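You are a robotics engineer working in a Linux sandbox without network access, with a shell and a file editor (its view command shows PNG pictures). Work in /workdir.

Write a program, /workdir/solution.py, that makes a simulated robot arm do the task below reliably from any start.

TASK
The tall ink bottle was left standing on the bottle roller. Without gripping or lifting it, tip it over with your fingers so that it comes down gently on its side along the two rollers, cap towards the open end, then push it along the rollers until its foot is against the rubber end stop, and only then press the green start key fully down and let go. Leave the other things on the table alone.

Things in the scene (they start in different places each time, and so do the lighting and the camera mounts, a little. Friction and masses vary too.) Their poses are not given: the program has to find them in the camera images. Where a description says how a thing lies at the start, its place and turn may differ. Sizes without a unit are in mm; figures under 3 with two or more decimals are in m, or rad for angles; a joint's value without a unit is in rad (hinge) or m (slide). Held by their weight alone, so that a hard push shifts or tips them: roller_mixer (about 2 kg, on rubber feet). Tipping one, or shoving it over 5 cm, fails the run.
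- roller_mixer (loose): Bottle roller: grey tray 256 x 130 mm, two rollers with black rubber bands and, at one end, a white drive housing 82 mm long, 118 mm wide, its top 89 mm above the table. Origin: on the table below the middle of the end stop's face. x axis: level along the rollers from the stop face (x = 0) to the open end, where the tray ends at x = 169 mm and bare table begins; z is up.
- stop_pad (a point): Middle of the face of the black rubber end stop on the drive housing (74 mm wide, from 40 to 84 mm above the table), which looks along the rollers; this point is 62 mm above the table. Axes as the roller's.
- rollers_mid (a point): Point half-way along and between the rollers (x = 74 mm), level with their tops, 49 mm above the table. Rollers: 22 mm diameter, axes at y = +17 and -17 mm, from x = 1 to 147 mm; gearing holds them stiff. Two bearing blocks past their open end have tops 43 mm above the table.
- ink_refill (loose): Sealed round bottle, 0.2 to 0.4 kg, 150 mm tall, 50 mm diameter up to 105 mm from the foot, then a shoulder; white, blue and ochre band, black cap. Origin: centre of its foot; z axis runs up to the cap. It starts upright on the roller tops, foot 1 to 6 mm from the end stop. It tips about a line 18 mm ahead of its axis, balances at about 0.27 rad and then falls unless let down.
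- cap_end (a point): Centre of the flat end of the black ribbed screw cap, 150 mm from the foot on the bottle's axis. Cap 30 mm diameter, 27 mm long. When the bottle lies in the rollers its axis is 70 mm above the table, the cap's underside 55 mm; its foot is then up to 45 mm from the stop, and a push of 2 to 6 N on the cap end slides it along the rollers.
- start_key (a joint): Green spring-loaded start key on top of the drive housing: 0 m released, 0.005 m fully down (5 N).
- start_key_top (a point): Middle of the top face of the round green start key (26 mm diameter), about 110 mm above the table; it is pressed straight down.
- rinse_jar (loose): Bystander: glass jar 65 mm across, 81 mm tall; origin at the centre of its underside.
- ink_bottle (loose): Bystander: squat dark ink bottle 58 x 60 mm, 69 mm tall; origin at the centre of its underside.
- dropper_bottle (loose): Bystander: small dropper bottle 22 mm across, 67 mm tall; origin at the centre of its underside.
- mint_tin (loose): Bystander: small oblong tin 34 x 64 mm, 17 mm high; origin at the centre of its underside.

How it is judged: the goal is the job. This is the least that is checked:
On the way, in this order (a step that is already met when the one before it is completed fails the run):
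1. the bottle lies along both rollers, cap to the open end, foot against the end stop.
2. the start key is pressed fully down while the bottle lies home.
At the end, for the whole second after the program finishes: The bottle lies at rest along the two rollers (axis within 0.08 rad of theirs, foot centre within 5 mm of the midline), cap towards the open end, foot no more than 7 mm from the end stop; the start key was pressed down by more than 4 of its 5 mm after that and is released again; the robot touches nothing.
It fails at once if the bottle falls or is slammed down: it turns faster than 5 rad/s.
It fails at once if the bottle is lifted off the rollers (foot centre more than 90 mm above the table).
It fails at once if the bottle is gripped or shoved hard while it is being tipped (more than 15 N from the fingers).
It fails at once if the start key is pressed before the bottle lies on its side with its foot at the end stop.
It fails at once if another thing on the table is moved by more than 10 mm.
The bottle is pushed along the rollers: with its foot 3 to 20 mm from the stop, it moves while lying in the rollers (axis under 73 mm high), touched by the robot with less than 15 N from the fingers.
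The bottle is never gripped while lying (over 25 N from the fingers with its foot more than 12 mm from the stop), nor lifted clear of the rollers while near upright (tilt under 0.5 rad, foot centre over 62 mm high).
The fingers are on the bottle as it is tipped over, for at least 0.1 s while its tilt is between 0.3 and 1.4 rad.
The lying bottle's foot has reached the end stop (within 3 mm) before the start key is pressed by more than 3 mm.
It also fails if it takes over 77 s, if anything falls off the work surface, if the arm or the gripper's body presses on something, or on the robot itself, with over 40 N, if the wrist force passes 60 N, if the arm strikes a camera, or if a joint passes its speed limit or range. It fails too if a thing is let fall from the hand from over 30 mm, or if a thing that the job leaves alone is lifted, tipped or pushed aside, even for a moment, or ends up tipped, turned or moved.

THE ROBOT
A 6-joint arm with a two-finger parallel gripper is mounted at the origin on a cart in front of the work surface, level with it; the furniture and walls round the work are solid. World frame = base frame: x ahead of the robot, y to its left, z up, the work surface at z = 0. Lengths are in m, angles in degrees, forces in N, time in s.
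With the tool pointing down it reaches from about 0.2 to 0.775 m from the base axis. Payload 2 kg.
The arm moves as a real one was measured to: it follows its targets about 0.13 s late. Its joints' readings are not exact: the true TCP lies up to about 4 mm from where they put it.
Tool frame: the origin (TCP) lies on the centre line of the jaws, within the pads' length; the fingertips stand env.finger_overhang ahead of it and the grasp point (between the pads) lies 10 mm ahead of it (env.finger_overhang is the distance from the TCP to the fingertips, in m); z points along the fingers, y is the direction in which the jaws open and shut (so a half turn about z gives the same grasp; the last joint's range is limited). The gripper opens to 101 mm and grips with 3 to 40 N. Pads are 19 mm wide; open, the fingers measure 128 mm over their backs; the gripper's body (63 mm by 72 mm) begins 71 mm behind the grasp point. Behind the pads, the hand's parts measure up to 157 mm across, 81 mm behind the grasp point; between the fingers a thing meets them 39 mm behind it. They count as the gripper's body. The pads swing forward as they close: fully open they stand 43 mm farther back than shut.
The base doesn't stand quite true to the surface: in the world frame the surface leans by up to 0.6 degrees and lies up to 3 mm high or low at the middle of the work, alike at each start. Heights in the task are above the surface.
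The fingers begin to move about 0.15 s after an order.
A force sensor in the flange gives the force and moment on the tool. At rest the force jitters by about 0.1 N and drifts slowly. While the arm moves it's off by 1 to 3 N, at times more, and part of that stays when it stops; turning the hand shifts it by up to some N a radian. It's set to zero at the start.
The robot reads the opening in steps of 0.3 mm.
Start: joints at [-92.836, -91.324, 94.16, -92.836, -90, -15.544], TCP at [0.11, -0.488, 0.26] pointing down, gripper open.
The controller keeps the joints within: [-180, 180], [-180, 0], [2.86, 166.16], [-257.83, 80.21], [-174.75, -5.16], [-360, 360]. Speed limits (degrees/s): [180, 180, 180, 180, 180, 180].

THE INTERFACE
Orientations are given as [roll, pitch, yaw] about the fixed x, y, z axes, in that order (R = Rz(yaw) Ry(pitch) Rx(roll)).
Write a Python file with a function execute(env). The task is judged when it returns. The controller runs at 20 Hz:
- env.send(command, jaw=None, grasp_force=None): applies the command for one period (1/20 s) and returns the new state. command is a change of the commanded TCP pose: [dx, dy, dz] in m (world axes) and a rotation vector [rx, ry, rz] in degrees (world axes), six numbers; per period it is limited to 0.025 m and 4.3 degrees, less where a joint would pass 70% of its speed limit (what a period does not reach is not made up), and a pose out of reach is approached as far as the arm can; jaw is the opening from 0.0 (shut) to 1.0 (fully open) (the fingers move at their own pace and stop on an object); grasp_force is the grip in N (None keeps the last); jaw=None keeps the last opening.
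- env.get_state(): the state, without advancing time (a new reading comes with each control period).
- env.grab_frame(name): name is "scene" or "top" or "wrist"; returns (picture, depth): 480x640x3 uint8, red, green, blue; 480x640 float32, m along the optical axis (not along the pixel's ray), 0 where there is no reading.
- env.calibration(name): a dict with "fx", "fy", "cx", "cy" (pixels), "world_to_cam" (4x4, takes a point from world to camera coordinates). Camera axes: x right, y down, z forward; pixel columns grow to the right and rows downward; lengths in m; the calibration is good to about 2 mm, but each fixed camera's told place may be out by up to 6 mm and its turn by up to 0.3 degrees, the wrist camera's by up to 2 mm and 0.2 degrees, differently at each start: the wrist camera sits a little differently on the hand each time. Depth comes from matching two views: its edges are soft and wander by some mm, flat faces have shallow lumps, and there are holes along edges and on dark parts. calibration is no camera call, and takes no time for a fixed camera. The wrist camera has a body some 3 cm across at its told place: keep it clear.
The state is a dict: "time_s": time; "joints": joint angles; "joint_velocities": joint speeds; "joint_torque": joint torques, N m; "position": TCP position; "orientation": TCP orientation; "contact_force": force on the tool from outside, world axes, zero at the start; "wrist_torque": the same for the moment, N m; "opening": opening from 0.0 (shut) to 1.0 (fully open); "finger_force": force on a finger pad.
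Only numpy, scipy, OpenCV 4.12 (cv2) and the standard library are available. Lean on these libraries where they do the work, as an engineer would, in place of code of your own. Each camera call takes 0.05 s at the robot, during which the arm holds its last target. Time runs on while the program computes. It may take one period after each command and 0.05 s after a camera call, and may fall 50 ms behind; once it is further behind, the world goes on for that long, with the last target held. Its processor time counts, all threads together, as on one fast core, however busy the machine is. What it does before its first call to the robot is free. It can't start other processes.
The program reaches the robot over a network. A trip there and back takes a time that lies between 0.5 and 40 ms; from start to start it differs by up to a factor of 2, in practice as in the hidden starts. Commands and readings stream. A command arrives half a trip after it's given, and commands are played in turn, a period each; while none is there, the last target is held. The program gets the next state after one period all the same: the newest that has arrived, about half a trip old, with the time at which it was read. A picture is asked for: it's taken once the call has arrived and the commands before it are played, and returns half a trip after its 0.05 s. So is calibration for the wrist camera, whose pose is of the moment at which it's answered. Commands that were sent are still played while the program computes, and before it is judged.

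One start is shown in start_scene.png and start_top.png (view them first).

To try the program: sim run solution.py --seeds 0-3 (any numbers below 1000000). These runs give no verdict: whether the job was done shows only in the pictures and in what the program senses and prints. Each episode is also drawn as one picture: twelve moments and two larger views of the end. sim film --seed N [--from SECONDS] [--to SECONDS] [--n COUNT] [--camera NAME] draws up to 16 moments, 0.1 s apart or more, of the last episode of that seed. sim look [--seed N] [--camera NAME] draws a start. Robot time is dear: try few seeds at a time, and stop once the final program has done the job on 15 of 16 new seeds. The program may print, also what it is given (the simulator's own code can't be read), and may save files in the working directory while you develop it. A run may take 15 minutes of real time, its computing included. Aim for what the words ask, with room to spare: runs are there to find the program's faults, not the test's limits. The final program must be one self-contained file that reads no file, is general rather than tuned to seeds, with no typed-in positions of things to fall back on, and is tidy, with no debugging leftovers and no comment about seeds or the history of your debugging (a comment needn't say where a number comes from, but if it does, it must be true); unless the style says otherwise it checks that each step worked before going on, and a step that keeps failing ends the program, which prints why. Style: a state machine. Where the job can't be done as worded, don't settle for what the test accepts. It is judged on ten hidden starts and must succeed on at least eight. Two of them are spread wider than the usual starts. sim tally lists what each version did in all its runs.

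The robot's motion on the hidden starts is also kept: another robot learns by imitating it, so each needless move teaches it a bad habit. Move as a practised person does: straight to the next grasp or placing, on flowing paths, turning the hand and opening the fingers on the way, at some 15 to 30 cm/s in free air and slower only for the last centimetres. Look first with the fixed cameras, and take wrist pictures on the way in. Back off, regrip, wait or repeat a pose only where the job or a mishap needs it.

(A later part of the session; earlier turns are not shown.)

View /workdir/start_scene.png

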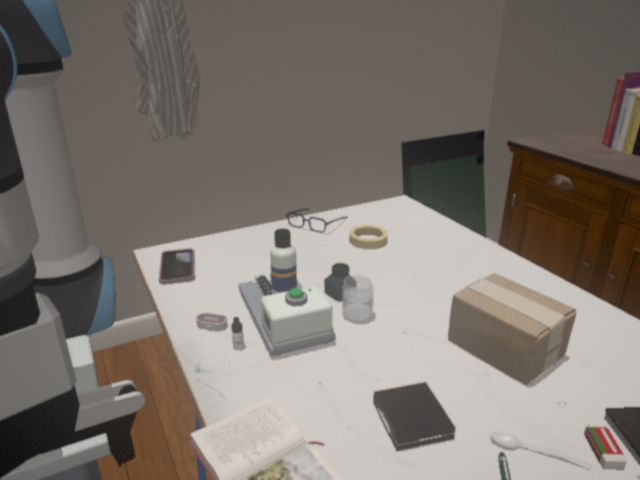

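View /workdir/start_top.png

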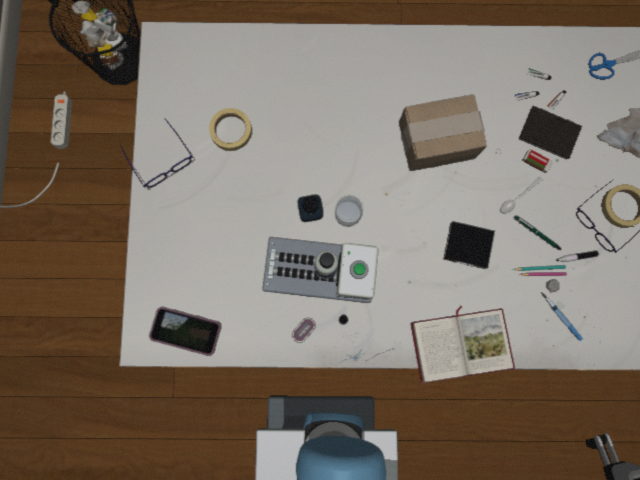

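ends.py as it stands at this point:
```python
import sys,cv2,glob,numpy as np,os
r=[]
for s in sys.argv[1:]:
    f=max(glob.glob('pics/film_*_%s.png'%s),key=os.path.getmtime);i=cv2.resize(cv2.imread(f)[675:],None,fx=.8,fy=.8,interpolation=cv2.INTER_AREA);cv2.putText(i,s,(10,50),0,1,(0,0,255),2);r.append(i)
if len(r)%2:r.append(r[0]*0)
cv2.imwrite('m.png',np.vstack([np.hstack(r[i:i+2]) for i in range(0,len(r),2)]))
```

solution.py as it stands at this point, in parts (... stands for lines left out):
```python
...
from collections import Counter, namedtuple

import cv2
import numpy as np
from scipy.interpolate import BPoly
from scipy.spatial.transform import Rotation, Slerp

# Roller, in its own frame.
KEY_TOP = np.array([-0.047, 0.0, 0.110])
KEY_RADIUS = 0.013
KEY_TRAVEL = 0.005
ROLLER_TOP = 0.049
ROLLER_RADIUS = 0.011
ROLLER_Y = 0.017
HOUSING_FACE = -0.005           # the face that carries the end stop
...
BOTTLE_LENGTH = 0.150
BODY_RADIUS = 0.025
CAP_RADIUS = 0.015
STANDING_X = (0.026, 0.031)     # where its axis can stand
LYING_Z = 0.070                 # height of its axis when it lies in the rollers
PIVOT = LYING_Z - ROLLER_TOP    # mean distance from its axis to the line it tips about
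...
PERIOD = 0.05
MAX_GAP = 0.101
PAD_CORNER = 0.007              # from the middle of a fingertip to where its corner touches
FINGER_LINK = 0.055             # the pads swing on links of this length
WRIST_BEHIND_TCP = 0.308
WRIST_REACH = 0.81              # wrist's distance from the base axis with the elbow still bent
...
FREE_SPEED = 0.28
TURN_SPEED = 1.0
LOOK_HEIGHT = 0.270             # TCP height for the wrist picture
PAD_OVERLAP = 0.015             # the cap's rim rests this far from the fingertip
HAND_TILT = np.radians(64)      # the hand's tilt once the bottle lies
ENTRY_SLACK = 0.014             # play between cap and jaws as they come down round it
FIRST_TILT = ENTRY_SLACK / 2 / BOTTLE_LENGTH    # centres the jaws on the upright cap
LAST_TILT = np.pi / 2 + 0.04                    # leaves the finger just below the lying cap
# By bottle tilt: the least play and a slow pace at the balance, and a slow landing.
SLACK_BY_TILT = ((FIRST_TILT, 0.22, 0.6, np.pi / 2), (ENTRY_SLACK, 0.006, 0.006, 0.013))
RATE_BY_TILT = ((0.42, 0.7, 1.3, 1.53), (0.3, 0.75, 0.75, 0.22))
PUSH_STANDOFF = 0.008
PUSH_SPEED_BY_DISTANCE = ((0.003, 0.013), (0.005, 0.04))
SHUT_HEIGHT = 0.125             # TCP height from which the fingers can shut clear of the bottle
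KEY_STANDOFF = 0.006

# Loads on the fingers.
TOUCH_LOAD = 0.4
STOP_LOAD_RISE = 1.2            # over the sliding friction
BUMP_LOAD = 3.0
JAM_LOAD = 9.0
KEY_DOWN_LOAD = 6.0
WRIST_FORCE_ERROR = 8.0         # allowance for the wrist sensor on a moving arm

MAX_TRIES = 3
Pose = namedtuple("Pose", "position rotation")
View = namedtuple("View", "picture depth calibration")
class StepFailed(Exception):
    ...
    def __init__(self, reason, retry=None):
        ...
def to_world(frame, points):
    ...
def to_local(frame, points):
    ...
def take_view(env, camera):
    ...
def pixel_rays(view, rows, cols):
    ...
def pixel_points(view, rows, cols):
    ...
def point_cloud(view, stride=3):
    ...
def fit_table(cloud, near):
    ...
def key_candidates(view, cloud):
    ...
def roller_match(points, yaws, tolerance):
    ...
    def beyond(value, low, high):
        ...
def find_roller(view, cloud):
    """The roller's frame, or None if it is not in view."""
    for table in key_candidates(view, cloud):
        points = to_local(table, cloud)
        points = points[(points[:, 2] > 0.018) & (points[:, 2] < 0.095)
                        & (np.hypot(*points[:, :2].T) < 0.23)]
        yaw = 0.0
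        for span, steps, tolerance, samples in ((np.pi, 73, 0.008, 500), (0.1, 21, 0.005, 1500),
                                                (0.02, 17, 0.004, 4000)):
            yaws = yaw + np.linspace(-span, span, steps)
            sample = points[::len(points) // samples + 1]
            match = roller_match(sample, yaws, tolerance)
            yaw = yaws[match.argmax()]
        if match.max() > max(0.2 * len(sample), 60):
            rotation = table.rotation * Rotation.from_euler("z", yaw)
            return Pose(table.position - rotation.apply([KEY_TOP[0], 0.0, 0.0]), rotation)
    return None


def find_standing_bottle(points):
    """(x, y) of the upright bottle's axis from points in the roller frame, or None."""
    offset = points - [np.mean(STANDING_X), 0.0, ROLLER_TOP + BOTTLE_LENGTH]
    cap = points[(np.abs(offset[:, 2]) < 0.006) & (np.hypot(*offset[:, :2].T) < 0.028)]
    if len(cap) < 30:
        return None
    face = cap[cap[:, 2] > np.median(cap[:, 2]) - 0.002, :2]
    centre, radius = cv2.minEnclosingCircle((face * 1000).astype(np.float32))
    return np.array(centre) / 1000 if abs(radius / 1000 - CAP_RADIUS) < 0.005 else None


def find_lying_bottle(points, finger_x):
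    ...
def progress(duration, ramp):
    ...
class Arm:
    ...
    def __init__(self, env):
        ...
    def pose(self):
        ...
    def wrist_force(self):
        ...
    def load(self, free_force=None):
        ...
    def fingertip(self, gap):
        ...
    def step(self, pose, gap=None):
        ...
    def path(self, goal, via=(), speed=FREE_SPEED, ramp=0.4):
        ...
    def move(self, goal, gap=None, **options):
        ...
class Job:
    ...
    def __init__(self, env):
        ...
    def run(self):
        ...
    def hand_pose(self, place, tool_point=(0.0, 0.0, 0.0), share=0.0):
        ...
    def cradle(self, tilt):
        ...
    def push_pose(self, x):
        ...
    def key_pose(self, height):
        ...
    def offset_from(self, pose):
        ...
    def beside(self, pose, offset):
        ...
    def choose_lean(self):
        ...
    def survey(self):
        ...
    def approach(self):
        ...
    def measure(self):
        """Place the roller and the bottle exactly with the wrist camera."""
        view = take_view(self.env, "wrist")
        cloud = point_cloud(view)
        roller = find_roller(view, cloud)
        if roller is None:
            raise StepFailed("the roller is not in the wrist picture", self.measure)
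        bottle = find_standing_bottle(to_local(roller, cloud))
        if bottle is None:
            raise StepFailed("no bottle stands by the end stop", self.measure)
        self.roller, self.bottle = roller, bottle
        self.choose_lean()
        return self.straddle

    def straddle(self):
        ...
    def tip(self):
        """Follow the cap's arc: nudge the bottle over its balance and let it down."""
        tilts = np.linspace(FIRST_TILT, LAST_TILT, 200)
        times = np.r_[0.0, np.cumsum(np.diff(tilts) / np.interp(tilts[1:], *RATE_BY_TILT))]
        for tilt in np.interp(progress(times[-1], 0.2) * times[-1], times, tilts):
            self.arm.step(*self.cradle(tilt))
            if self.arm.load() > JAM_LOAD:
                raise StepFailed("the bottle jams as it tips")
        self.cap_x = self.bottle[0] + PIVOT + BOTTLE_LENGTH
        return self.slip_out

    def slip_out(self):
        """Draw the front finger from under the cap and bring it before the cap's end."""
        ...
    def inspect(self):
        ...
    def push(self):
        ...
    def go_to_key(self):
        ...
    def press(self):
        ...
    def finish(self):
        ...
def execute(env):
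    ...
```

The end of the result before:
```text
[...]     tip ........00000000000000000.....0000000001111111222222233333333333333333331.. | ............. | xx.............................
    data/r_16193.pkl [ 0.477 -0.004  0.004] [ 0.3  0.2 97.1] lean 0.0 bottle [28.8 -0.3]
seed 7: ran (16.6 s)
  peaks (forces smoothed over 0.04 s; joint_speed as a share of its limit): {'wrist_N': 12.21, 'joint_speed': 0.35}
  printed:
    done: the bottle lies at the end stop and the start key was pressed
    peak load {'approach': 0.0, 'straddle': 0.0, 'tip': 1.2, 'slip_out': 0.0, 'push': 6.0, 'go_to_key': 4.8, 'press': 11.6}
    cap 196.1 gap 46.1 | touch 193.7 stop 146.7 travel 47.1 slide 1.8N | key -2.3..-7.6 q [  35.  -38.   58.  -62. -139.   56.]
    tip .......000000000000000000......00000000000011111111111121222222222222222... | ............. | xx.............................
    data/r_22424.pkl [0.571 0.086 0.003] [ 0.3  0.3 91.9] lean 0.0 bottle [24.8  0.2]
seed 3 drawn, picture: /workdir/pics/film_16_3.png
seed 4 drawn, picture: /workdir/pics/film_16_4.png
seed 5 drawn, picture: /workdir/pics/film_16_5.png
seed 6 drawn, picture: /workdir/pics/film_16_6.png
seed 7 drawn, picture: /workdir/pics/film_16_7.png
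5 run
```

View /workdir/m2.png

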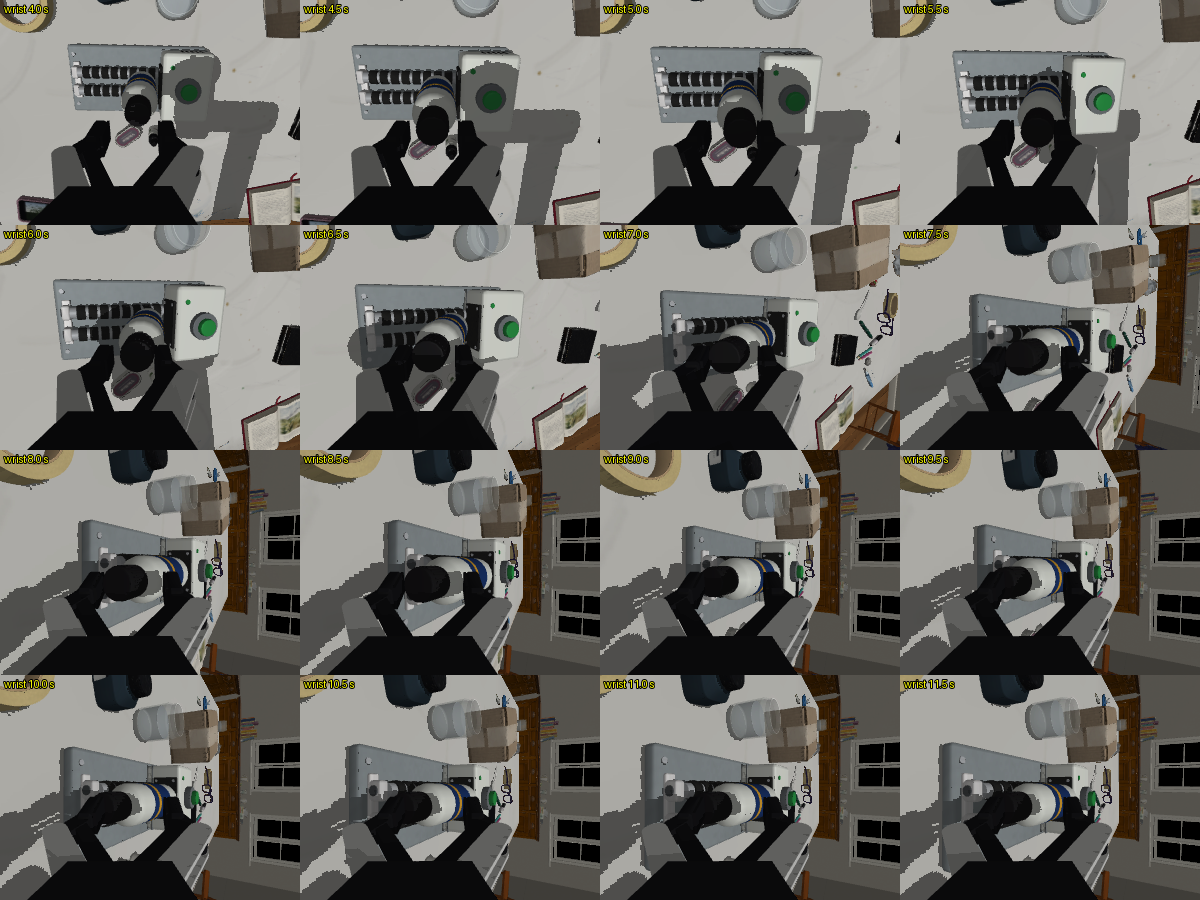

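```bash
cd /workdir; cat > an2.py <<'E'
import pickle,glob
from solution import *
T=[]
for f in sorted(glob.glob('data/r_*')):
    d=pickle.load(open(f,'rb'));F=Pose(*d['roller']);v=View(*[v for v in d['views'] if v[0]=='wrist'][0][2:])
    P=to_local(F,point_cloud(v,1));C=v.picture[v.depth>0];x,y,z=P.T
    k=[to_local(F,s['position'])[2]-.025-.11 for s,_,ph in d['log'] if ph=='press' and s['finger_force']>.2]
    print(f,(d['bottle']*1e3).round(1),'z0 %.1f cap %.1f housing %.1f keybottom+5 %.1f'%(F.position[2]*1e3,1e3*np.median(z[(np.hypot(x-.028,y)<.008)&(z>.18)&(z<.21)]),1e3*np.median(z[(abs(x+.045)<.03)&(abs(abs(y)-.04)<.01)&(z<.11)]),1e3*min(k or [np.nan])+5))
    m=(abs(x-.028)<.04)&(abs(y)<.04)&(z>.14)&(z<.22);i=np.argsort(z[m]);A=np.zeros((320,320,3),'u1');B=A.copy()
    col=cv2.applyColorMap((np.clip((z[m]-.18)/.03,0,1)*255).astype('u1'),cv2.COLORMAP_TURBO)[:,0]
    for u,w,c1,c2 in zip(((x[m]+.012)*4000)[i].astype(int),((.04-y[m])*4000)[i].astype(int),C[m][i],col[i]):
        cv2.circle(A,(u,w),2,c1[::-1].tolist(),-1);cv2.circle(B,(u,w),2,c2.tolist(),-1)
    b=find_standing_bottle(to_local(F,point_cloud(v)))
    for I in(A,B):cv2.circle(I,(int((b[0]+.012)*4000),int((.04-b[1])*4000)),60,(255,0,255))
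    T.append(np.vstack([A,B]))
T=(T+[T[0]*0]*10)[:10]
cv2.imwrite('m.png',np.vstack([np.hstack(T[:5]),np.hstack(T[5:])]))
E
python3 an2.py
```

View /workdir/m.png

```text
data/r_16193.pkl [28.8 -0.3] z0 4.0 cap 199.4 housing 89.3 keybottom+5 -3.2
data/r_22424.pkl [24.8  0.2] z0 2.9 cap 199.2 housing 89.2 keybottom+5 -2.6
data/r_44848.pkl [25.9 -0.4] z0 2.5 cap 199.6 housing 89.4 keybottom+5 -1.2
data/r_46805.pkl [24.6 -1.4] z0 1.8 cap 200.0 housing 89.7 keybottom+5 -0.8
data/r_47356.pkl [19.7  0.3] z0 -1.2 cap 200.7 housing 89.9 keybottom+5 1.5
data/r_48521.pkl [27.6 -1.2] z0 -2.5 cap 200.9 housing 90.0 keybottom+5 3.0
data/r_49715.pkl [27.2  0.2] z0 4.5 cap 198.9 housing 89.0 keybottom+5 -3.7
data/r_57347.pkl [27.4  0.3] z0 2.1 cap 199.7 housing 89.4 keybottom+5 -1.2
data/r_89300.pkl [28.9 -0.4] z0 0.2 cap 200.8 housing 89.9 keybottom+5 nan
```

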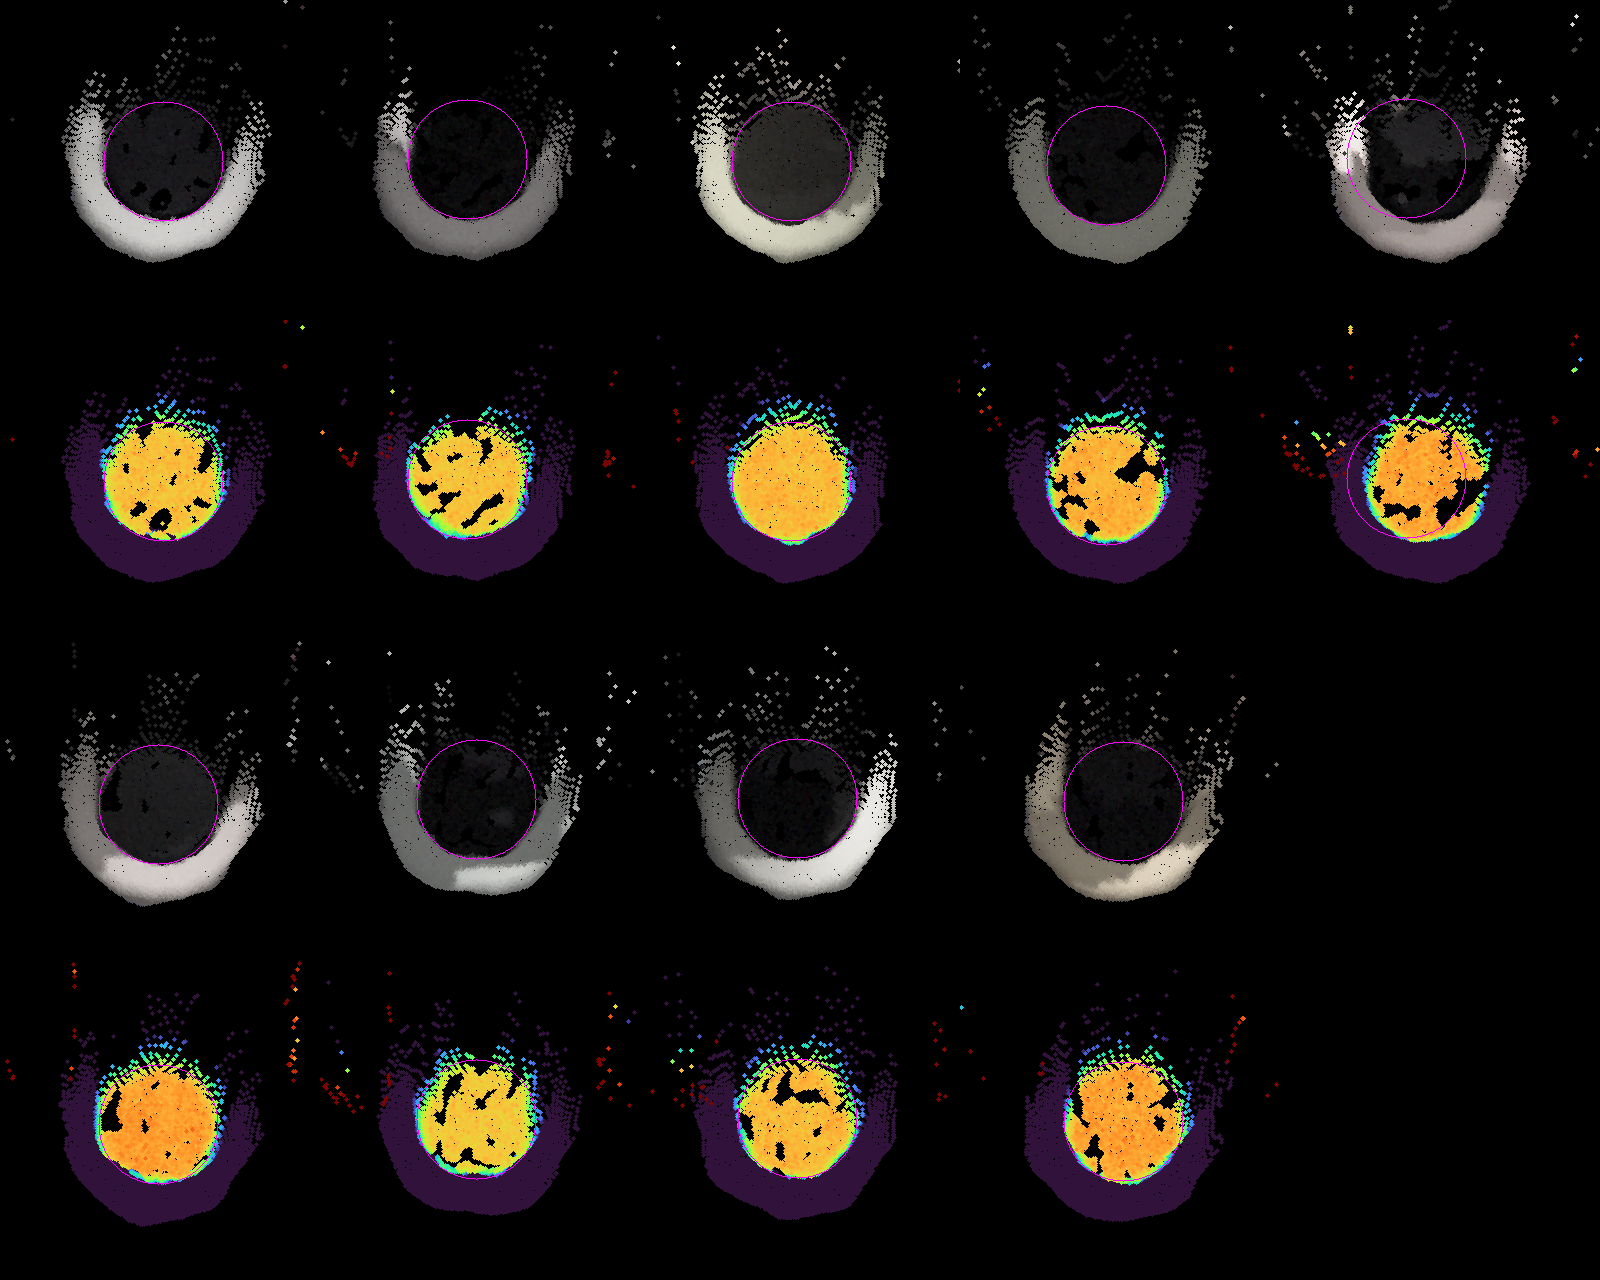

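```bash
cd /workdir; python3 - <<'E'
s=open('solution.py').read()
def rep(a,b):
    global s
    assert s.count(a)==1,a
    s=s.replace(a,b)
rep("[-0.047, 0.0, 0.110]","[-0.046, 0.0, 0.110]")
rep("KEY_STANDOFF = 0.006","KEY_STANDOFF = 0.007")
rep('''    centre, radius = cv2.minEnclosingCircle(''','''    face = face[np.linalg.norm(face - np.median(face, axis=0), axis=1) < CAP_RADIUS + 0.002]
    if len(face) < 30:
        return None
    centre, radius = cv2.minEnclosingCircle(''')
rep('''        bottle = find_standing_bottle(to_local(roller, cloud))
''','''        self.roller = roller
        bottle = find_standing_bottle(to_local(roller, cloud))
''')
rep('by the end stop", self.measure)','by the end stop", self.approach)')
rep("self.roller, self.bottle = roller, bottle","self.bottle = bottle")
rep('''        for tilt in np.interp(progress(''','''        carried_to = 0.0
        for tilt in np.interp(progress(''')
rep('''jams as it tips")
''','''jams as it tips")
            if self.arm.load() > CARRY_LOAD:
                carried_to = tilt
        if carried_to < np.pi / 2 - 0.1:
            raise StepFailed("the bottle did not rest on the finger all the way down")
''')
rep("TOUCH_LOAD = 0.4\n","CARRY_LOAD = 0.2\nTOUCH_LOAD = 0.4\n")
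open('solution.py','w').write(s)
E
python3 - <<'E'
import pickle,glob
from solution import *
for f in sorted(glob.glob('data/r_*')):
    d=pickle.load(open(f,'rb'));o=[]
    for v in d['views'][:2]:
        v=View(*v[2:]);c=point_cloud(v);F=find_roller(v,c);t=next(key_candidates(v,c));p=to_local(t,c);p=p[(p[:,2]>.018)&(p[:,2]<.095)&(np.hypot(*p[:,:2].T)<.23)]
        y=np.radians(np.arange(360));m=roller_match(p,y,.004);o.append((len(p),round(m.max()/len(p),2).item(),round(np.roll(m,-m.argmax())[40:-40].max()/len(p),2).item()))
    print(f,o,(find_standing_bottle(to_local(F,c))*1e3).round(1))
E
sed -n '/^class Job/,$p' solution.py
```

```text
data/r_16193.pkl [(710, 0.33, 0.19), (3964, 0.73, 0.42)] [29.8 -0.3]
data/r_22424.pkl [(672, 0.3, 0.16), (4155, 0.71, 0.41)] [25.8  0.2]
data/r_44848.pkl [(779, 0.28, 0.13), (4882, 0.63, 0.36)] [26.9 -0.4]
data/r_46805.pkl [(721, 0.32, 0.16), (4239, 0.7, 0.38)] [25.6 -1.4]
data/r_47356.pkl [(649, 0.32, 0.15), (4457, 0.7, 0.4)] [25.9 -0.2]
data/r_48521.pkl [(705, 0.3, 0.15), (4314, 0.73, 0.4)] [28.6 -1.2]
data/r_49715.pkl [(743, 0.25, 0.13), (4765, 0.63, 0.36)] [28.2  0. ]
data/r_57347.pkl [(715, 0.29, 0.13), (4691, 0.62, 0.36)] [28.4  0.3]
data/r_89300.pkl [(758, 0.28, 0.17), (4078, 0.71, 0.39)] [29.9 -0.4]
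class Job:
    """The state machine: each state is a method that returns the next state."""

    def __init__(self, env):
        self.env = env
        self.arm = Arm(env)
        self.roller = None                                  # the roller's frame
        self.bottle = np.array([np.mean(STANDING_X), 0.0])  # where the bottle stands in it
        self.lean = 0.0                                     # the hand's final lean to the base
        self.cap_x = None                                   # the lying bottle's cap end
        self.foot_gap = None                                # from its foot to the end stop

    def run(self):
        failures = Counter()
        state = self.survey
        while state is not None:
            try:
                state = state()
            except StepFailed as failure:
                name = state.__name__
                failures[name] += 1
                state = failure.retry if failures[name] < MAX_TRIES else None
                print(f"{name}: {failure}; {'trying again' if state else 'giving up'}")

    # Hand poses

    def hand_pose(self, place, tool_point=(0.0, 0.0, 0.0), share=0.0):
        """The pose with `tool_point` at `place` (roller frame), at a share of the full tilt.

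        The jaws open along the rollers, the front finger on the tool's -y side. The lean
        turns the hand about the jaws' direction, so it leaves the pads' planes as they are.
        """
        rotation = (self.roller.rotation
                    * Rotation.from_euler("xy", [-share * self.lean, share * HAND_TILT])
                    * Rotation.from_euler("xz", [np.pi, -np.pi / 2]))
        return Pose(to_world(self.roller, place) - rotation.apply(tool_point), rotation)

    def cradle(self, tilt):
        """Hand pose and jaw gap that put the front pad at the cap's rim at a bottle tilt."""
        share = min(tilt / (np.pi / 2), 1.0)
        pivot = np.array([self.bottle[0] + PIVOT, self.bottle[1] * (1 - share), ROLLER_TOP])
        rim = pivot + Rotation.from_euler("y", tilt).apply([CAP_RADIUS - PIVOT, 0.0, BOTTLE_LENGTH])
        skew = share * (np.pi / 2 - HAND_TILT)
        gap = 2 * CAP_RADIUS / np.cos(skew) + PAD_OVERLAP * np.tan(skew)
        gap += np.interp(tilt, *SLACK_BY_TILT)
        on_pad = [0.0, -gap / 2, self.arm.fingertip(gap) - PAD_OVERLAP]
        return self.hand_pose(rim, on_pad, share), gap

    def push_pose(self, x):
        """The tilted hand with the front finger's tip at `x` on the lying bottle's axis."""
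        _, gap = self.cradle(LAST_TILT)
        tip = [-PAD_CORNER if self.lean else 0.0, -gap / 2, self.arm.fingertip(gap)]
        return self.hand_pose([x, 0.0, LYING_Z], tip, 1.0)

    def key_pose(self, height):
        """The upright hand with the shut fingertips `height` above the released key."""
        return self.hand_pose(KEY_TOP + [0.0, 0.0, height], [0.0, 0.0, self.arm.fingertip(0.0)])

    def offset_from(self, pose):
        """Where the hand now is relative to `pose`, along the roller's axes."""
        return self.roller.rotation.inv().apply(self.arm.pose.position - pose.position)

    def beside(self, pose, offset):
        """The point at `offset` (roller axes) from `pose`."""
        return pose.position + self.roller.rotation.apply(offset)

    def choose_lean(self):
        """Lean the hand towards the base just enough to keep the lying cap within reach."""
        for self.lean in np.radians(np.arange(0, 41, 5)):
            pose, _ = self.cradle(np.pi / 2)
            wrist = to_world(pose, [0.0, 0.0, -WRIST_BEHIND_TCP])
            if np.hypot(*wrist[:2]) < WRIST_REACH:
                return

    # States

    def survey(self):
        """Find the roller with the fixed cameras."""
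        for camera in ("top", "scene"):
            view = take_view(self.env, camera)
            self.roller = find_roller(view, point_cloud(view))
            if self.roller is not None:
                return self.approach
        raise StepFailed("the roller is not in the fixed cameras' pictures", self.survey)

    def approach(self):
        """Swing over the bottle, setting the jaws on the way."""
        goal = self.hand_pose([*self.bottle, LOOK_HEIGHT])
        _, gap = self.cradle(FIRST_TILT)
        self.arm.move(goal, gap, via=[self.beside(goal, [0.0, 0.0, 0.06])], ramp=0.5)
        return self.measure

    def measure(self):
        """Place the roller and the bottle exactly with the wrist camera."""
        view = take_view(self.env, "wrist")
        cloud = point_cloud(view)
        roller = find_roller(view, cloud)
        if roller is None:
            raise StepFailed("the roller is not in the wrist picture", self.measure)
        self.roller = roller
        bottle = find_standing_bottle(to_local(roller, cloud))
        if bottle is None:
            raise StepFailed("no bottle stands by the end stop", self.approach)
        self.bottle = bottle
        self.choose_lean()
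        return self.straddle

    def straddle(self):
        """Lower the open jaws round the cap without touching it."""
        above = self.arm.target
        goal, gap = self.cradle(FIRST_TILT)
        for pose in self.arm.path(goal, [self.beside(goal, [0.0, 0.0, 0.045])], 0.15, 0.5):
            self.arm.step(pose, gap)
            if self.arm.load() > BUMP_LOAD:
                self.arm.step(self.arm.pose)
                self.arm.move(above, ramp=0.2)
                raise StepFailed("a finger came down on the cap", self.measure)
        return self.tip

    def tip(self):
        """Follow the cap's arc: nudge the bottle over its balance and let it down."""
        tilts = np.linspace(FIRST_TILT, LAST_TILT, 200)
        times = np.r_[0.0, np.cumsum(np.diff(tilts) / np.interp(tilts[1:], *RATE_BY_TILT))]
        carried_to = 0.0
        for tilt in np.interp(progress(times[-1], 0.2) * times[-1], times, tilts):
            self.arm.step(*self.cradle(tilt))
            if self.arm.load() > JAM_LOAD:
                raise StepFailed("the bottle jams as it tips")
            if self.arm.load() > CARRY_LOAD:
                carried_to = tilt
        if carried_to < np.pi / 2 - 0.1:
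            raise StepFailed("the bottle did not rest on the finger all the way down")
        self.cap_x = self.bottle[0] + PIVOT + BOTTLE_LENGTH
        return self.slip_out

    def slip_out(self):
        """Draw the front finger from under the cap and bring it before the cap's end."""
        self.arm.move(self.push_pose(self.cap_x + PUSH_STANDOFF), speed=0.1, ramp=0.2,
                      via=[self.beside(self.arm.target, [0.032, 0.0, 0.005])])
        return self.inspect

    def inspect(self):
        """Check that the bottle lies in the rollers and see how far it has to go."""
        points = to_local(self.roller, point_cloud(take_view(self.env, "wrist")))
        found = find_lying_bottle(points, self.offset_from(self.push_pose(0.0))[0])
        if found is None:
            raise StepFailed("the bottle does not lie along the rollers", self.inspect)
        self.cap_x, self.foot_gap = found
        return self.push

    def push(self):
        """Slide the bottle along until the load rises where its foot should meet the stop."""
        free_force = self.arm.wrist_force
        origin = self.push_pose(0.0)
        x = self.roller.rotation.inv().apply(self.arm.target.position - origin.position)[0]
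        reached = x
        home = self.cap_x - self.foot_gap
        sliding = []
        while x > home - 0.008:
            x -= PERIOD * np.interp(x - home, *PUSH_SPEED_BY_DISTANCE)
            self.arm.step(self.push_pose(x))
            before, reached = reached, self.offset_from(origin)[0]
            load = self.arm.load(free_force)
            if not sliding:
                if load < TOUCH_LOAD:
                    continue
                # Counted from the first touch, the distance is free of the arm's own error.
                home = (before + reached) / 2 - self.foot_gap
            sliding.append(load)
            at_stop = reached < home + 0.003
            if load > JAM_LOAD or (at_stop and load > np.median(sliding) + STOP_LOAD_RISE):
                self.arm.step(self.push_pose(reached + 0.001))
                if at_stop:
                    return self.go_to_key
                break
        self.arm.move(self.push_pose(reached + PUSH_STANDOFF), ramp=0.2)
        raise StepFailed("the foot was not felt at the end stop", self.inspect)

    def go_to_key(self):
        """Leave the cap and arc over the bottle, righting the hand and shutting the fingers."""
        goal = self.key_pose(KEY_STANDOFF)
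        via = [self.beside(self.arm.target, [0.05, 0.0, 0.035]),
               self.beside(self.arm.target, [-0.04, 0.0, 0.11]),
               self.beside(goal, [0.0, 0.0, 0.055])]
        for pose in self.arm.path(goal, via):
            # The fingers swing forward as they shut, so they wait until they are above the cap.
            above_cap = to_local(self.roller, pose.position)[2] > SHUT_HEIGHT
            self.arm.step(pose, 0.0 if above_cap else None)
            if above_cap and self.arm.load() > BUMP_LOAD:
                raise StepFailed("the fingers caught on something on the way to the key")
        return self.press

    def press(self):
        """Press until the key bottoms out, let go, and check that it went its full travel."""
        free_force = self.arm.wrist_force
        origin = self.key_pose(0.0)
        height = last_free = KEY_STANDOFF
        load = 0.0
        while load < KEY_DOWN_LOAD and height > -KEY_TRAVEL - 0.01:
            height -= PERIOD * (0.015 if load < TOUCH_LOAD else 0.006)
            self.arm.step(self.key_pose(height))
            reached = self.offset_from(origin)[2]
            load = self.arm.load(free_force)
            if self.arm.load() < TOUCH_LOAD:
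                last_free = reached
        pressed = load >= KEY_DOWN_LOAD and last_free - reached > 0.8 * KEY_TRAVEL
        self.arm.step(self.key_pose(reached))
        self.arm.move(self.key_pose(0.04 if pressed else KEY_STANDOFF), ramp=0.25)
        if not pressed:
            raise StepFailed("the key did not go fully down", self.press)
        return self.finish

    def finish(self):
        """Check that the key has been let go."""
        if self.arm.load() > TOUCH_LOAD:
            raise StepFailed("the fingers still touch something")
        print("done: the bottle lies at the end stop and the start key was pressed")


def execute(env):
    Job(env).run()
```

```bash
cd /workdir; sed -i 's/max(0.2 \* len(sample), 60)/max(0.12 * len(sample), 60)/' solution.py; sim run solution.py --seeds 100-107 | grep -v -e drawn -e printed; python3 ends.py $(seq 100 107)
```

View /workdir/m.png

```text
seed 100: ran (16.31 s)
  peaks (forces smoothed over 0.04 s; joint_speed as a share of its limit): {'wrist_N': 11.89, 'joint_speed': 0.35}
    done: the bottle lies at the end stop and the start key was pressed
seed 101: ran (16.09 s)
  peaks (forces smoothed over 0.04 s; joint_speed as a share of its limit): {'wrist_N': 10.3, 'joint_speed': 0.33}
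    done: the bottle lies at the end stop and the start key was pressed
seed 102: ran (15.7 s)
  peaks (forces smoothed over 0.04 s; joint_speed as a share of its limit): {'wrist_N': 13.51, 'joint_speed': 0.39}
    done: the bottle lies at the end stop and the start key was pressed
seed 103: ran (15.99 s)
  peaks (forces smoothed over 0.04 s; joint_speed as a share of its limit): {'wrist_N': 13.73, 'joint_speed': 0.41}
    done: the bottle lies at the end stop and the start key was pressed
seed 104: ran (16.09 s)
  peaks (forces smoothed over 0.04 s; joint_speed as a share of its limit): {'wrist_N': 11.88, 'joint_speed': 0.39}
    done: the bottle lies at the end stop and the start key was pressed
seed 105: ran (16.0 s)
  peaks (forces smoothed over 0.04 s; joint_speed as a share of its limit): {'wrist_N': 11.39, 'joint_speed': 0.34}
    done: the bottle lies at the end stop and the start key was pressed
seed 106: ran (17.05 s)
  peaks (forces smoothed over 0.04 s; joint_speed as a share of its limit): {'wrist_N': 10.54, 'joint_speed': 0.32}
    done: the bottle lies at the end stop and the start key was pressed
seed 107: ran (16.01 s)
  peaks (forces smoothed over 0.04 s; joint_speed as a share of its limit): {'wrist_N': 10.57, 'joint_speed': 0.35}
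    done: the bottle lies at the end stop and the start key was pressed
8 run
```

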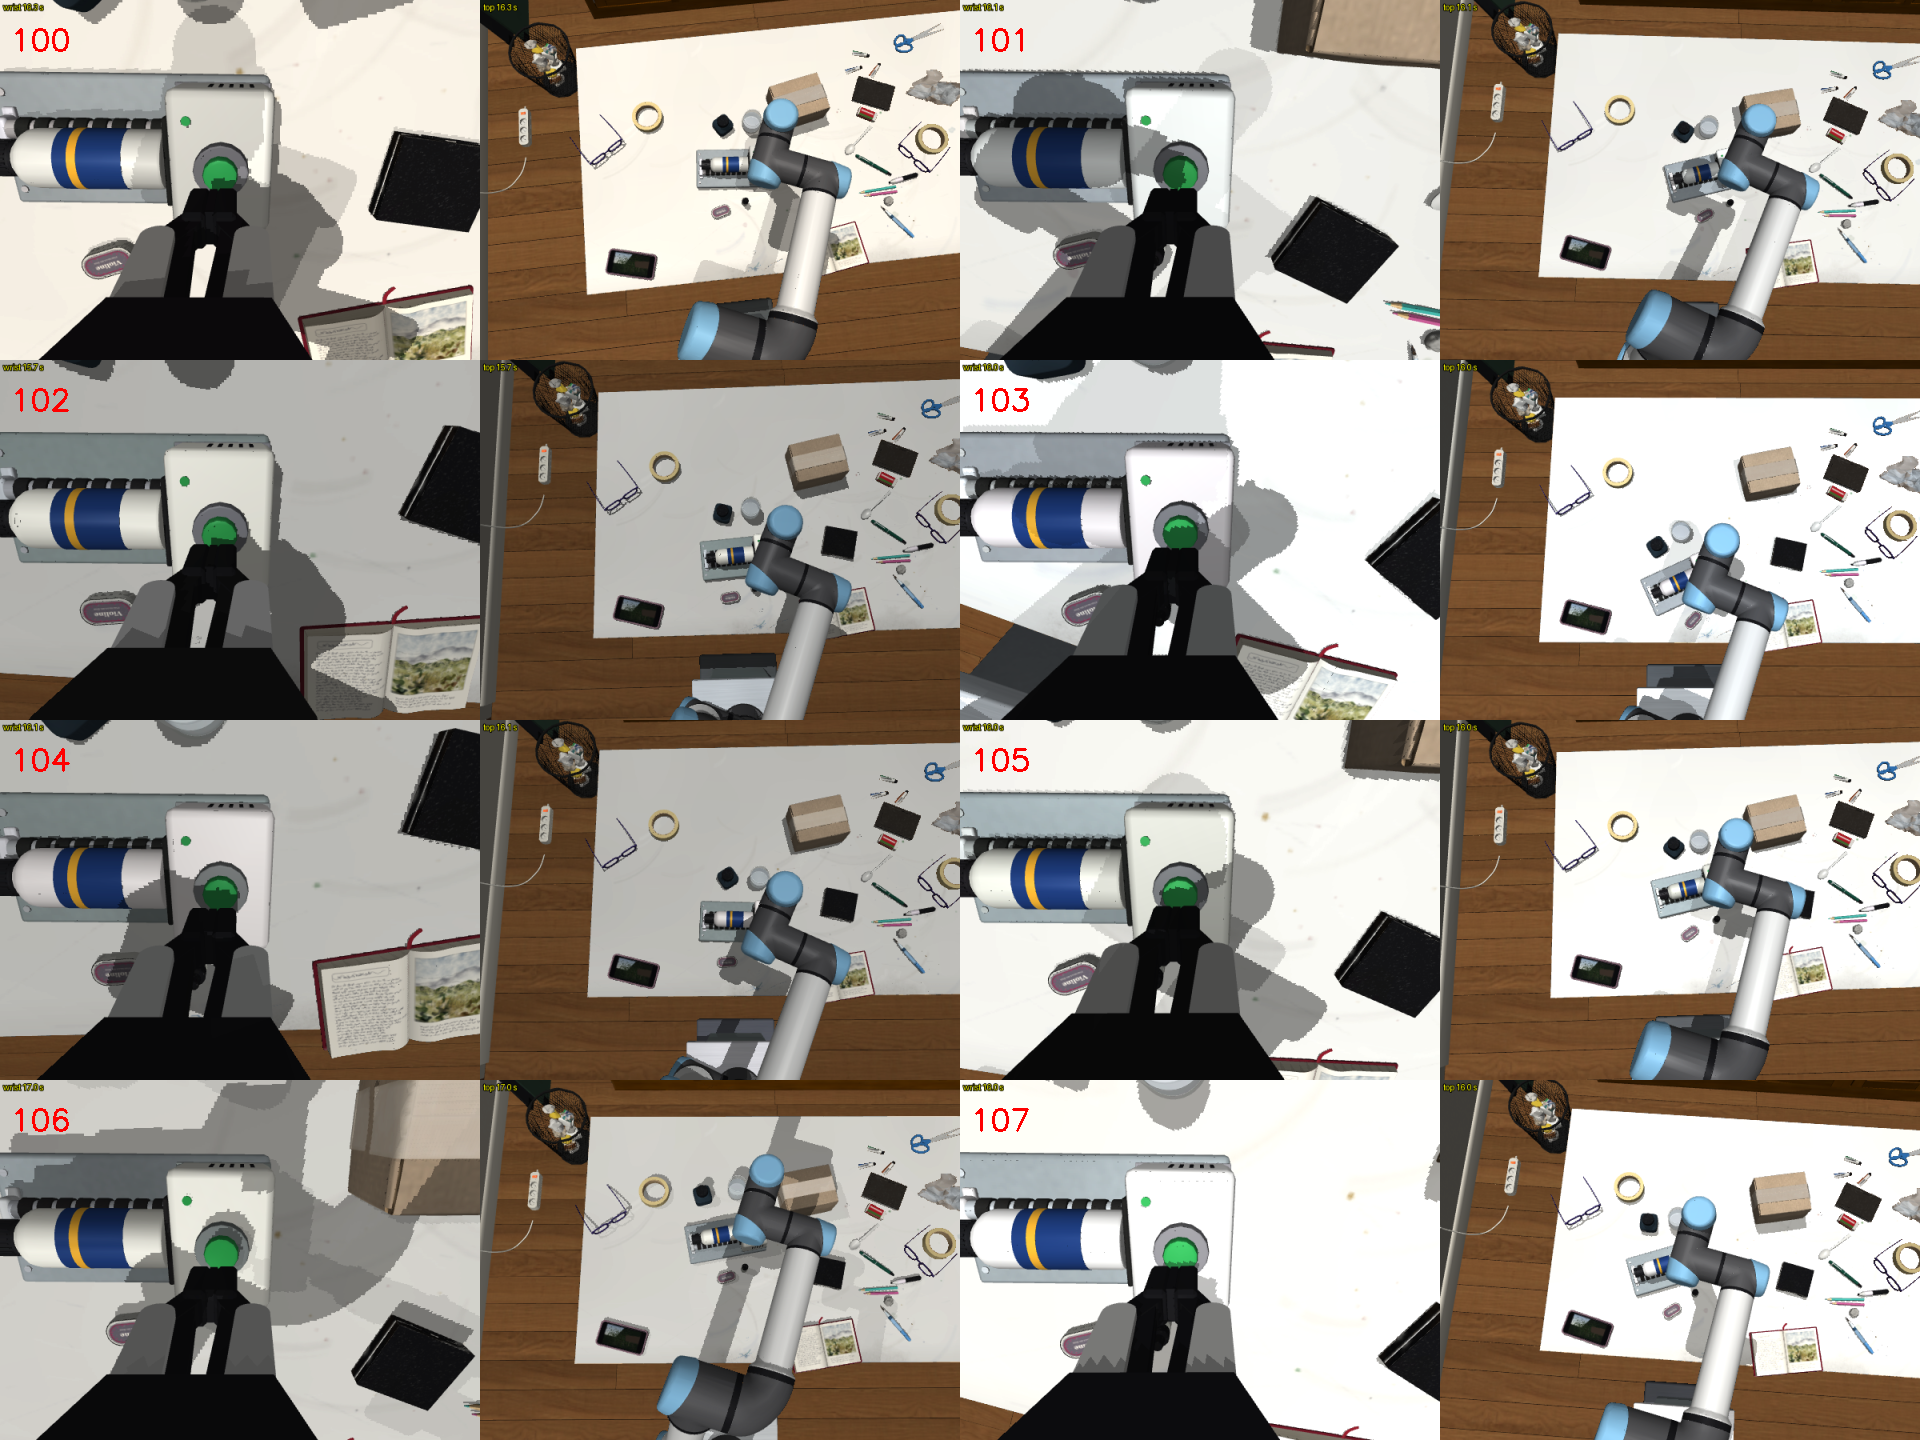

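```bash
cd /workdir; sim run solution.py --seeds 108-115 | grep -v -e drawn -e printed; python3 ends.py $(seq 108 115); cp $(sim film --seed 109 --from 4.9 --to 7.9 --n 16 --camera scene | awk '{print $2}') m2.png; sim tally
```

View /workdir/m.png

View /workdir/m2.png

```text
seed 108: ran (16.45 s)
  peaks (forces smoothed over 0.04 s; joint_speed as a share of its limit): {'wrist_N': 10.78, 'joint_speed': 0.35}
    done: the bottle lies at the end stop and the start key was pressed
seed 109: ran (16.21 s)
  peaks (forces smoothed over 0.04 s; joint_speed as a share of its limit): {'wrist_N': 13.42, 'joint_speed': 0.37}
    done: the bottle lies at the end stop and the start key was pressed
seed 110: ran (16.6 s)
  peaks (forces smoothed over 0.04 s; joint_speed as a share of its limit): {'wrist_N': 11.81, 'joint_speed': 0.35}
    done: the bottle lies at the end stop and the start key was pressed
seed 111: ran (16.1 s)
  peaks (forces smoothed over 0.04 s; joint_speed as a share of its limit): {'wrist_N': 13.22, 'joint_speed': 0.4}
    done: the bottle lies at the end stop and the start key was pressed
seed 112: ran (15.39 s)
  peaks (forces smoothed over 0.04 s; joint_speed as a share of its limit): {'wrist_N': 14.43, 'joint_speed': 0.37}
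    done: the bottle lies at the end stop and the start key was pressed
seed 113: ran (15.8 s)
  peaks (forces smoothed over 0.04 s; joint_speed as a share of its limit): {'wrist_N': 13.9, 'joint_speed': 0.38}
    done: the bottle lies at the end stop and the start key was pressed
seed 114: ran (16.41 s)
  peaks (forces smoothed over 0.04 s; joint_speed as a share of its limit): {'wrist_N': 11.99, 'joint_speed': 0.33}
    done: the bottle lies at the end stop and the start key was pressed
seed 115: ran (15.41 s)
  peaks (forces smoothed over 0.04 s; joint_speed as a share of its limit): {'wrist_N': 14.19, 'joint_speed': 0.41}
    done: the bottle lies at the end stop and the start key was pressed
8 run
version 1, grab.py: 2 runs, on seeds 0-1; peak wrist force 0 N, highest fall 0 mm, largest shift of a thing to be left alone 0 mm
version 2, grab2.py: 2 runs, on seeds 8-9; peak wrist force 0 N, highest fall 0 mm, largest shift of a thing to be left alone 0 mm
version 3, dev.py: 1 runs, on seeds 8; peak wrist force 15 N, highest fall 0 mm, largest shift of a thing to be left alone 0 mm
version 4, dev.py: 3 runs, on seeds 0-2; peak wrist force 62 N, highest fall 0 mm, largest shift of a thing to be left alone 0 mm
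version 5, dev.py: 3 runs, on seeds 0-2; peak wrist force 17 N, highest fall 0 mm, largest shift of a thing to be left alone 0 mm
version 6, dev.py: 5 runs, on seeds 3-7; peak wrist force 14 N, highest fall 0 mm, largest shift of a thing to be left alone 0 mm
version 7, solution.py as it stands: 16 runs, on seeds 100-115; peak wrist force 14 N, highest fall 0 mm, largest shift of a thing to be left alone 0 mm
```

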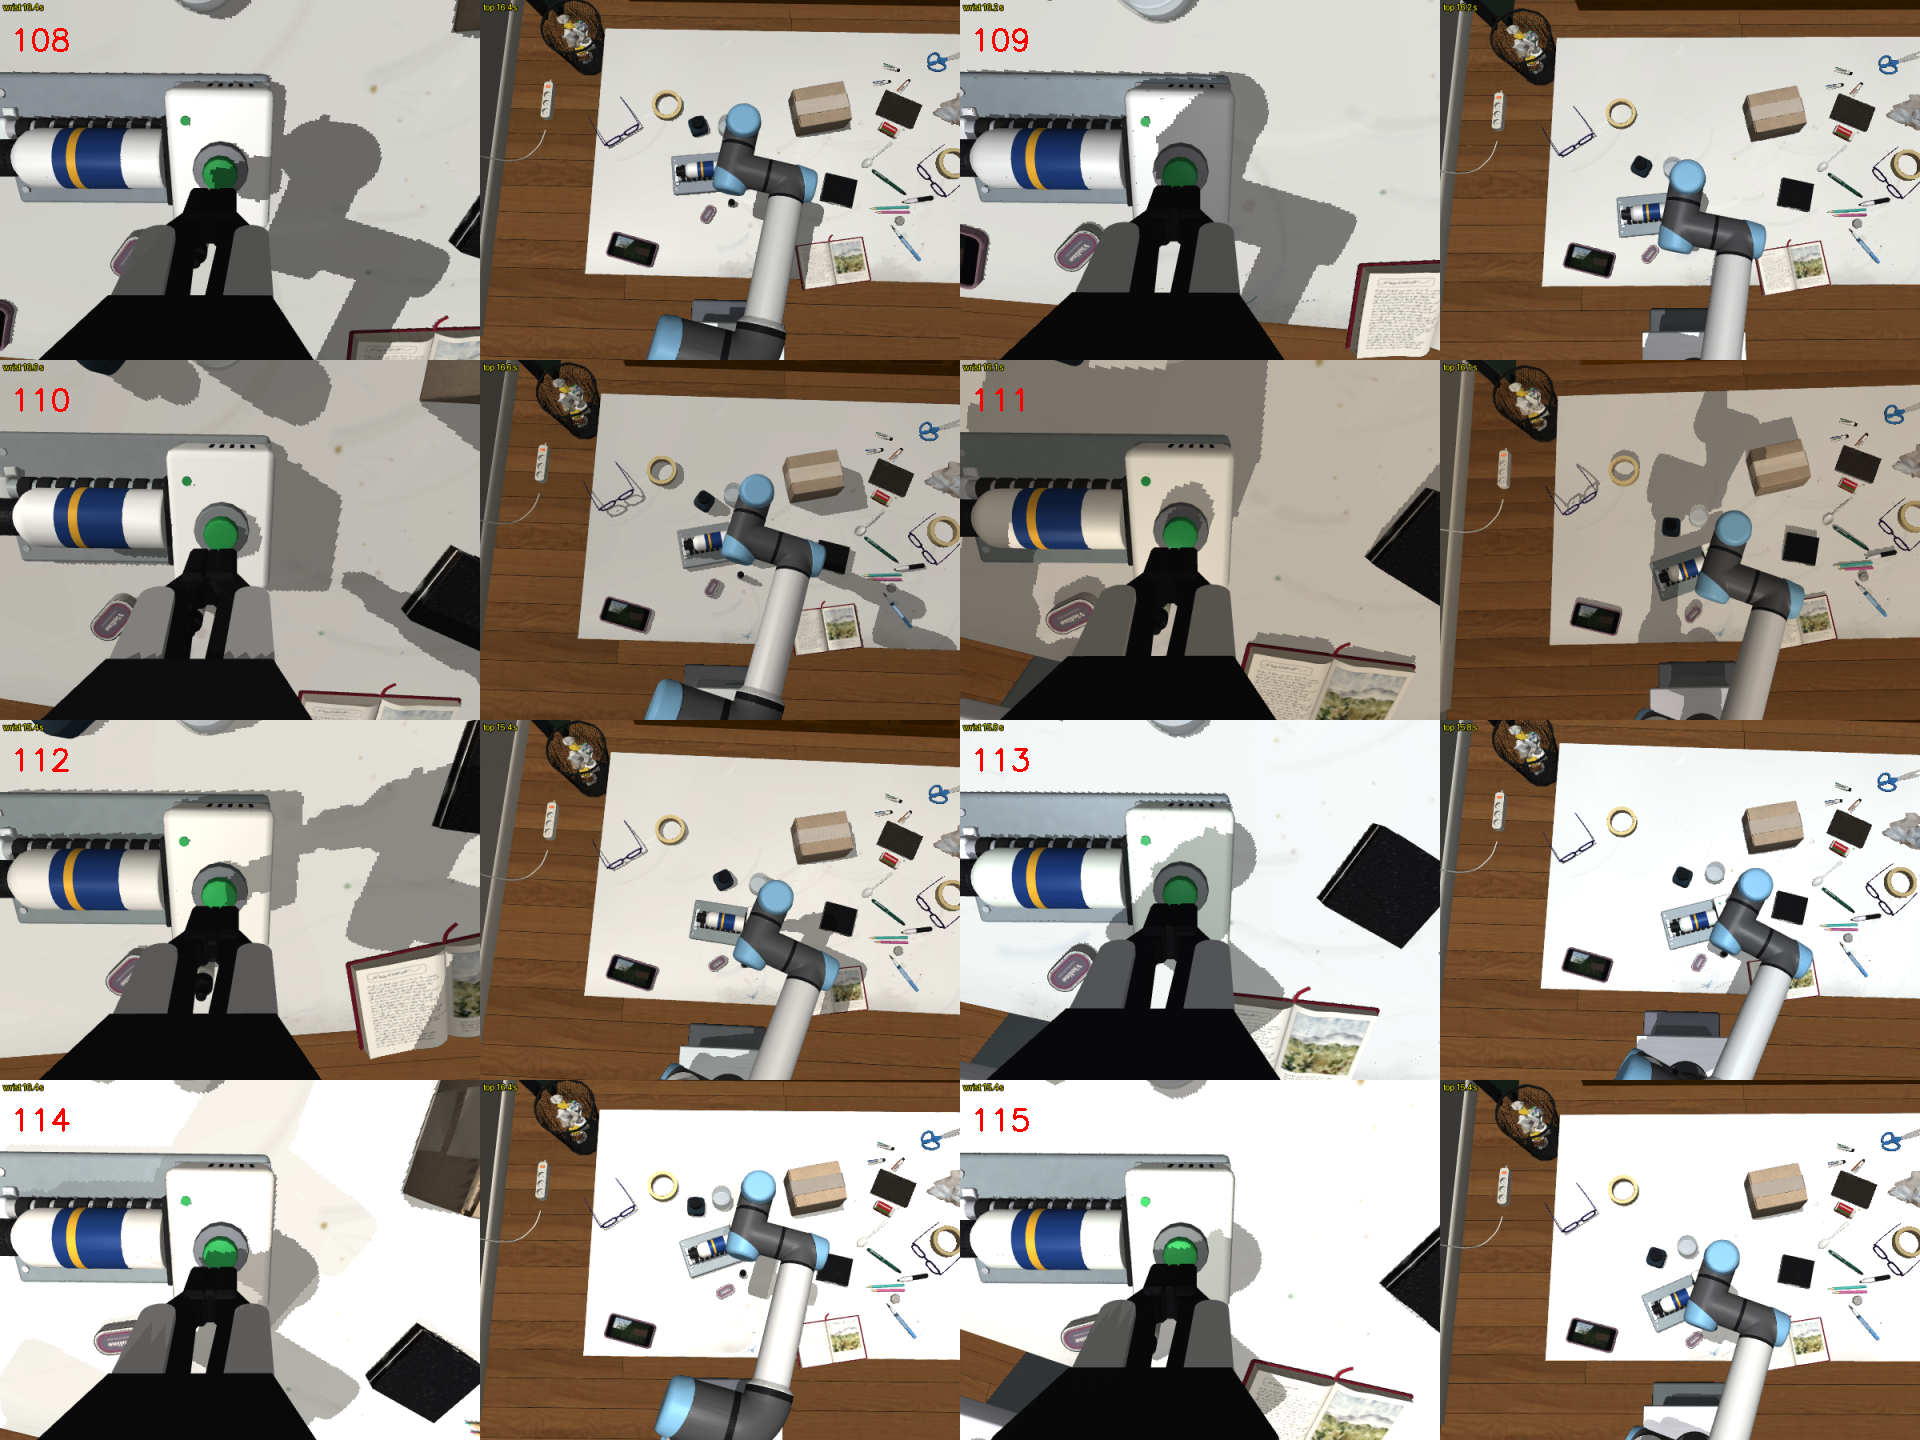

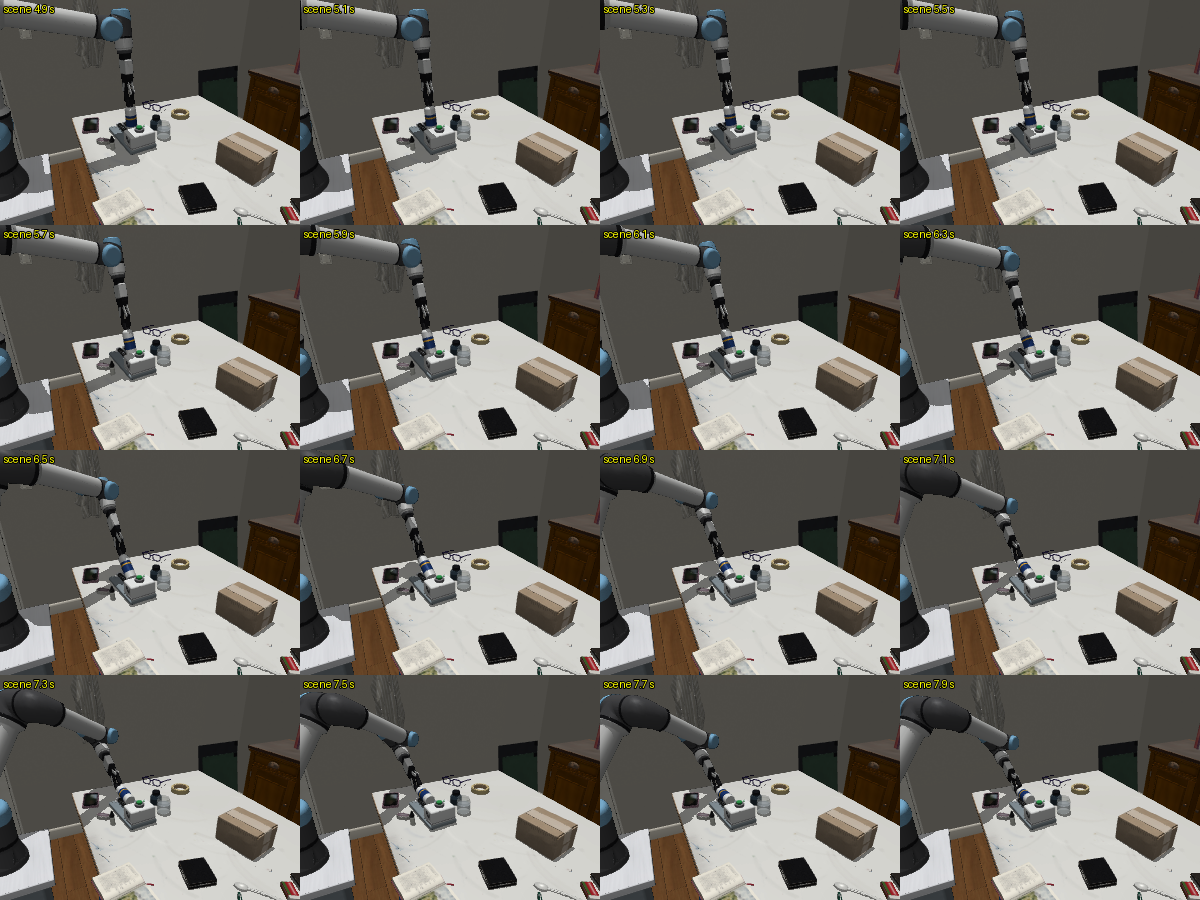

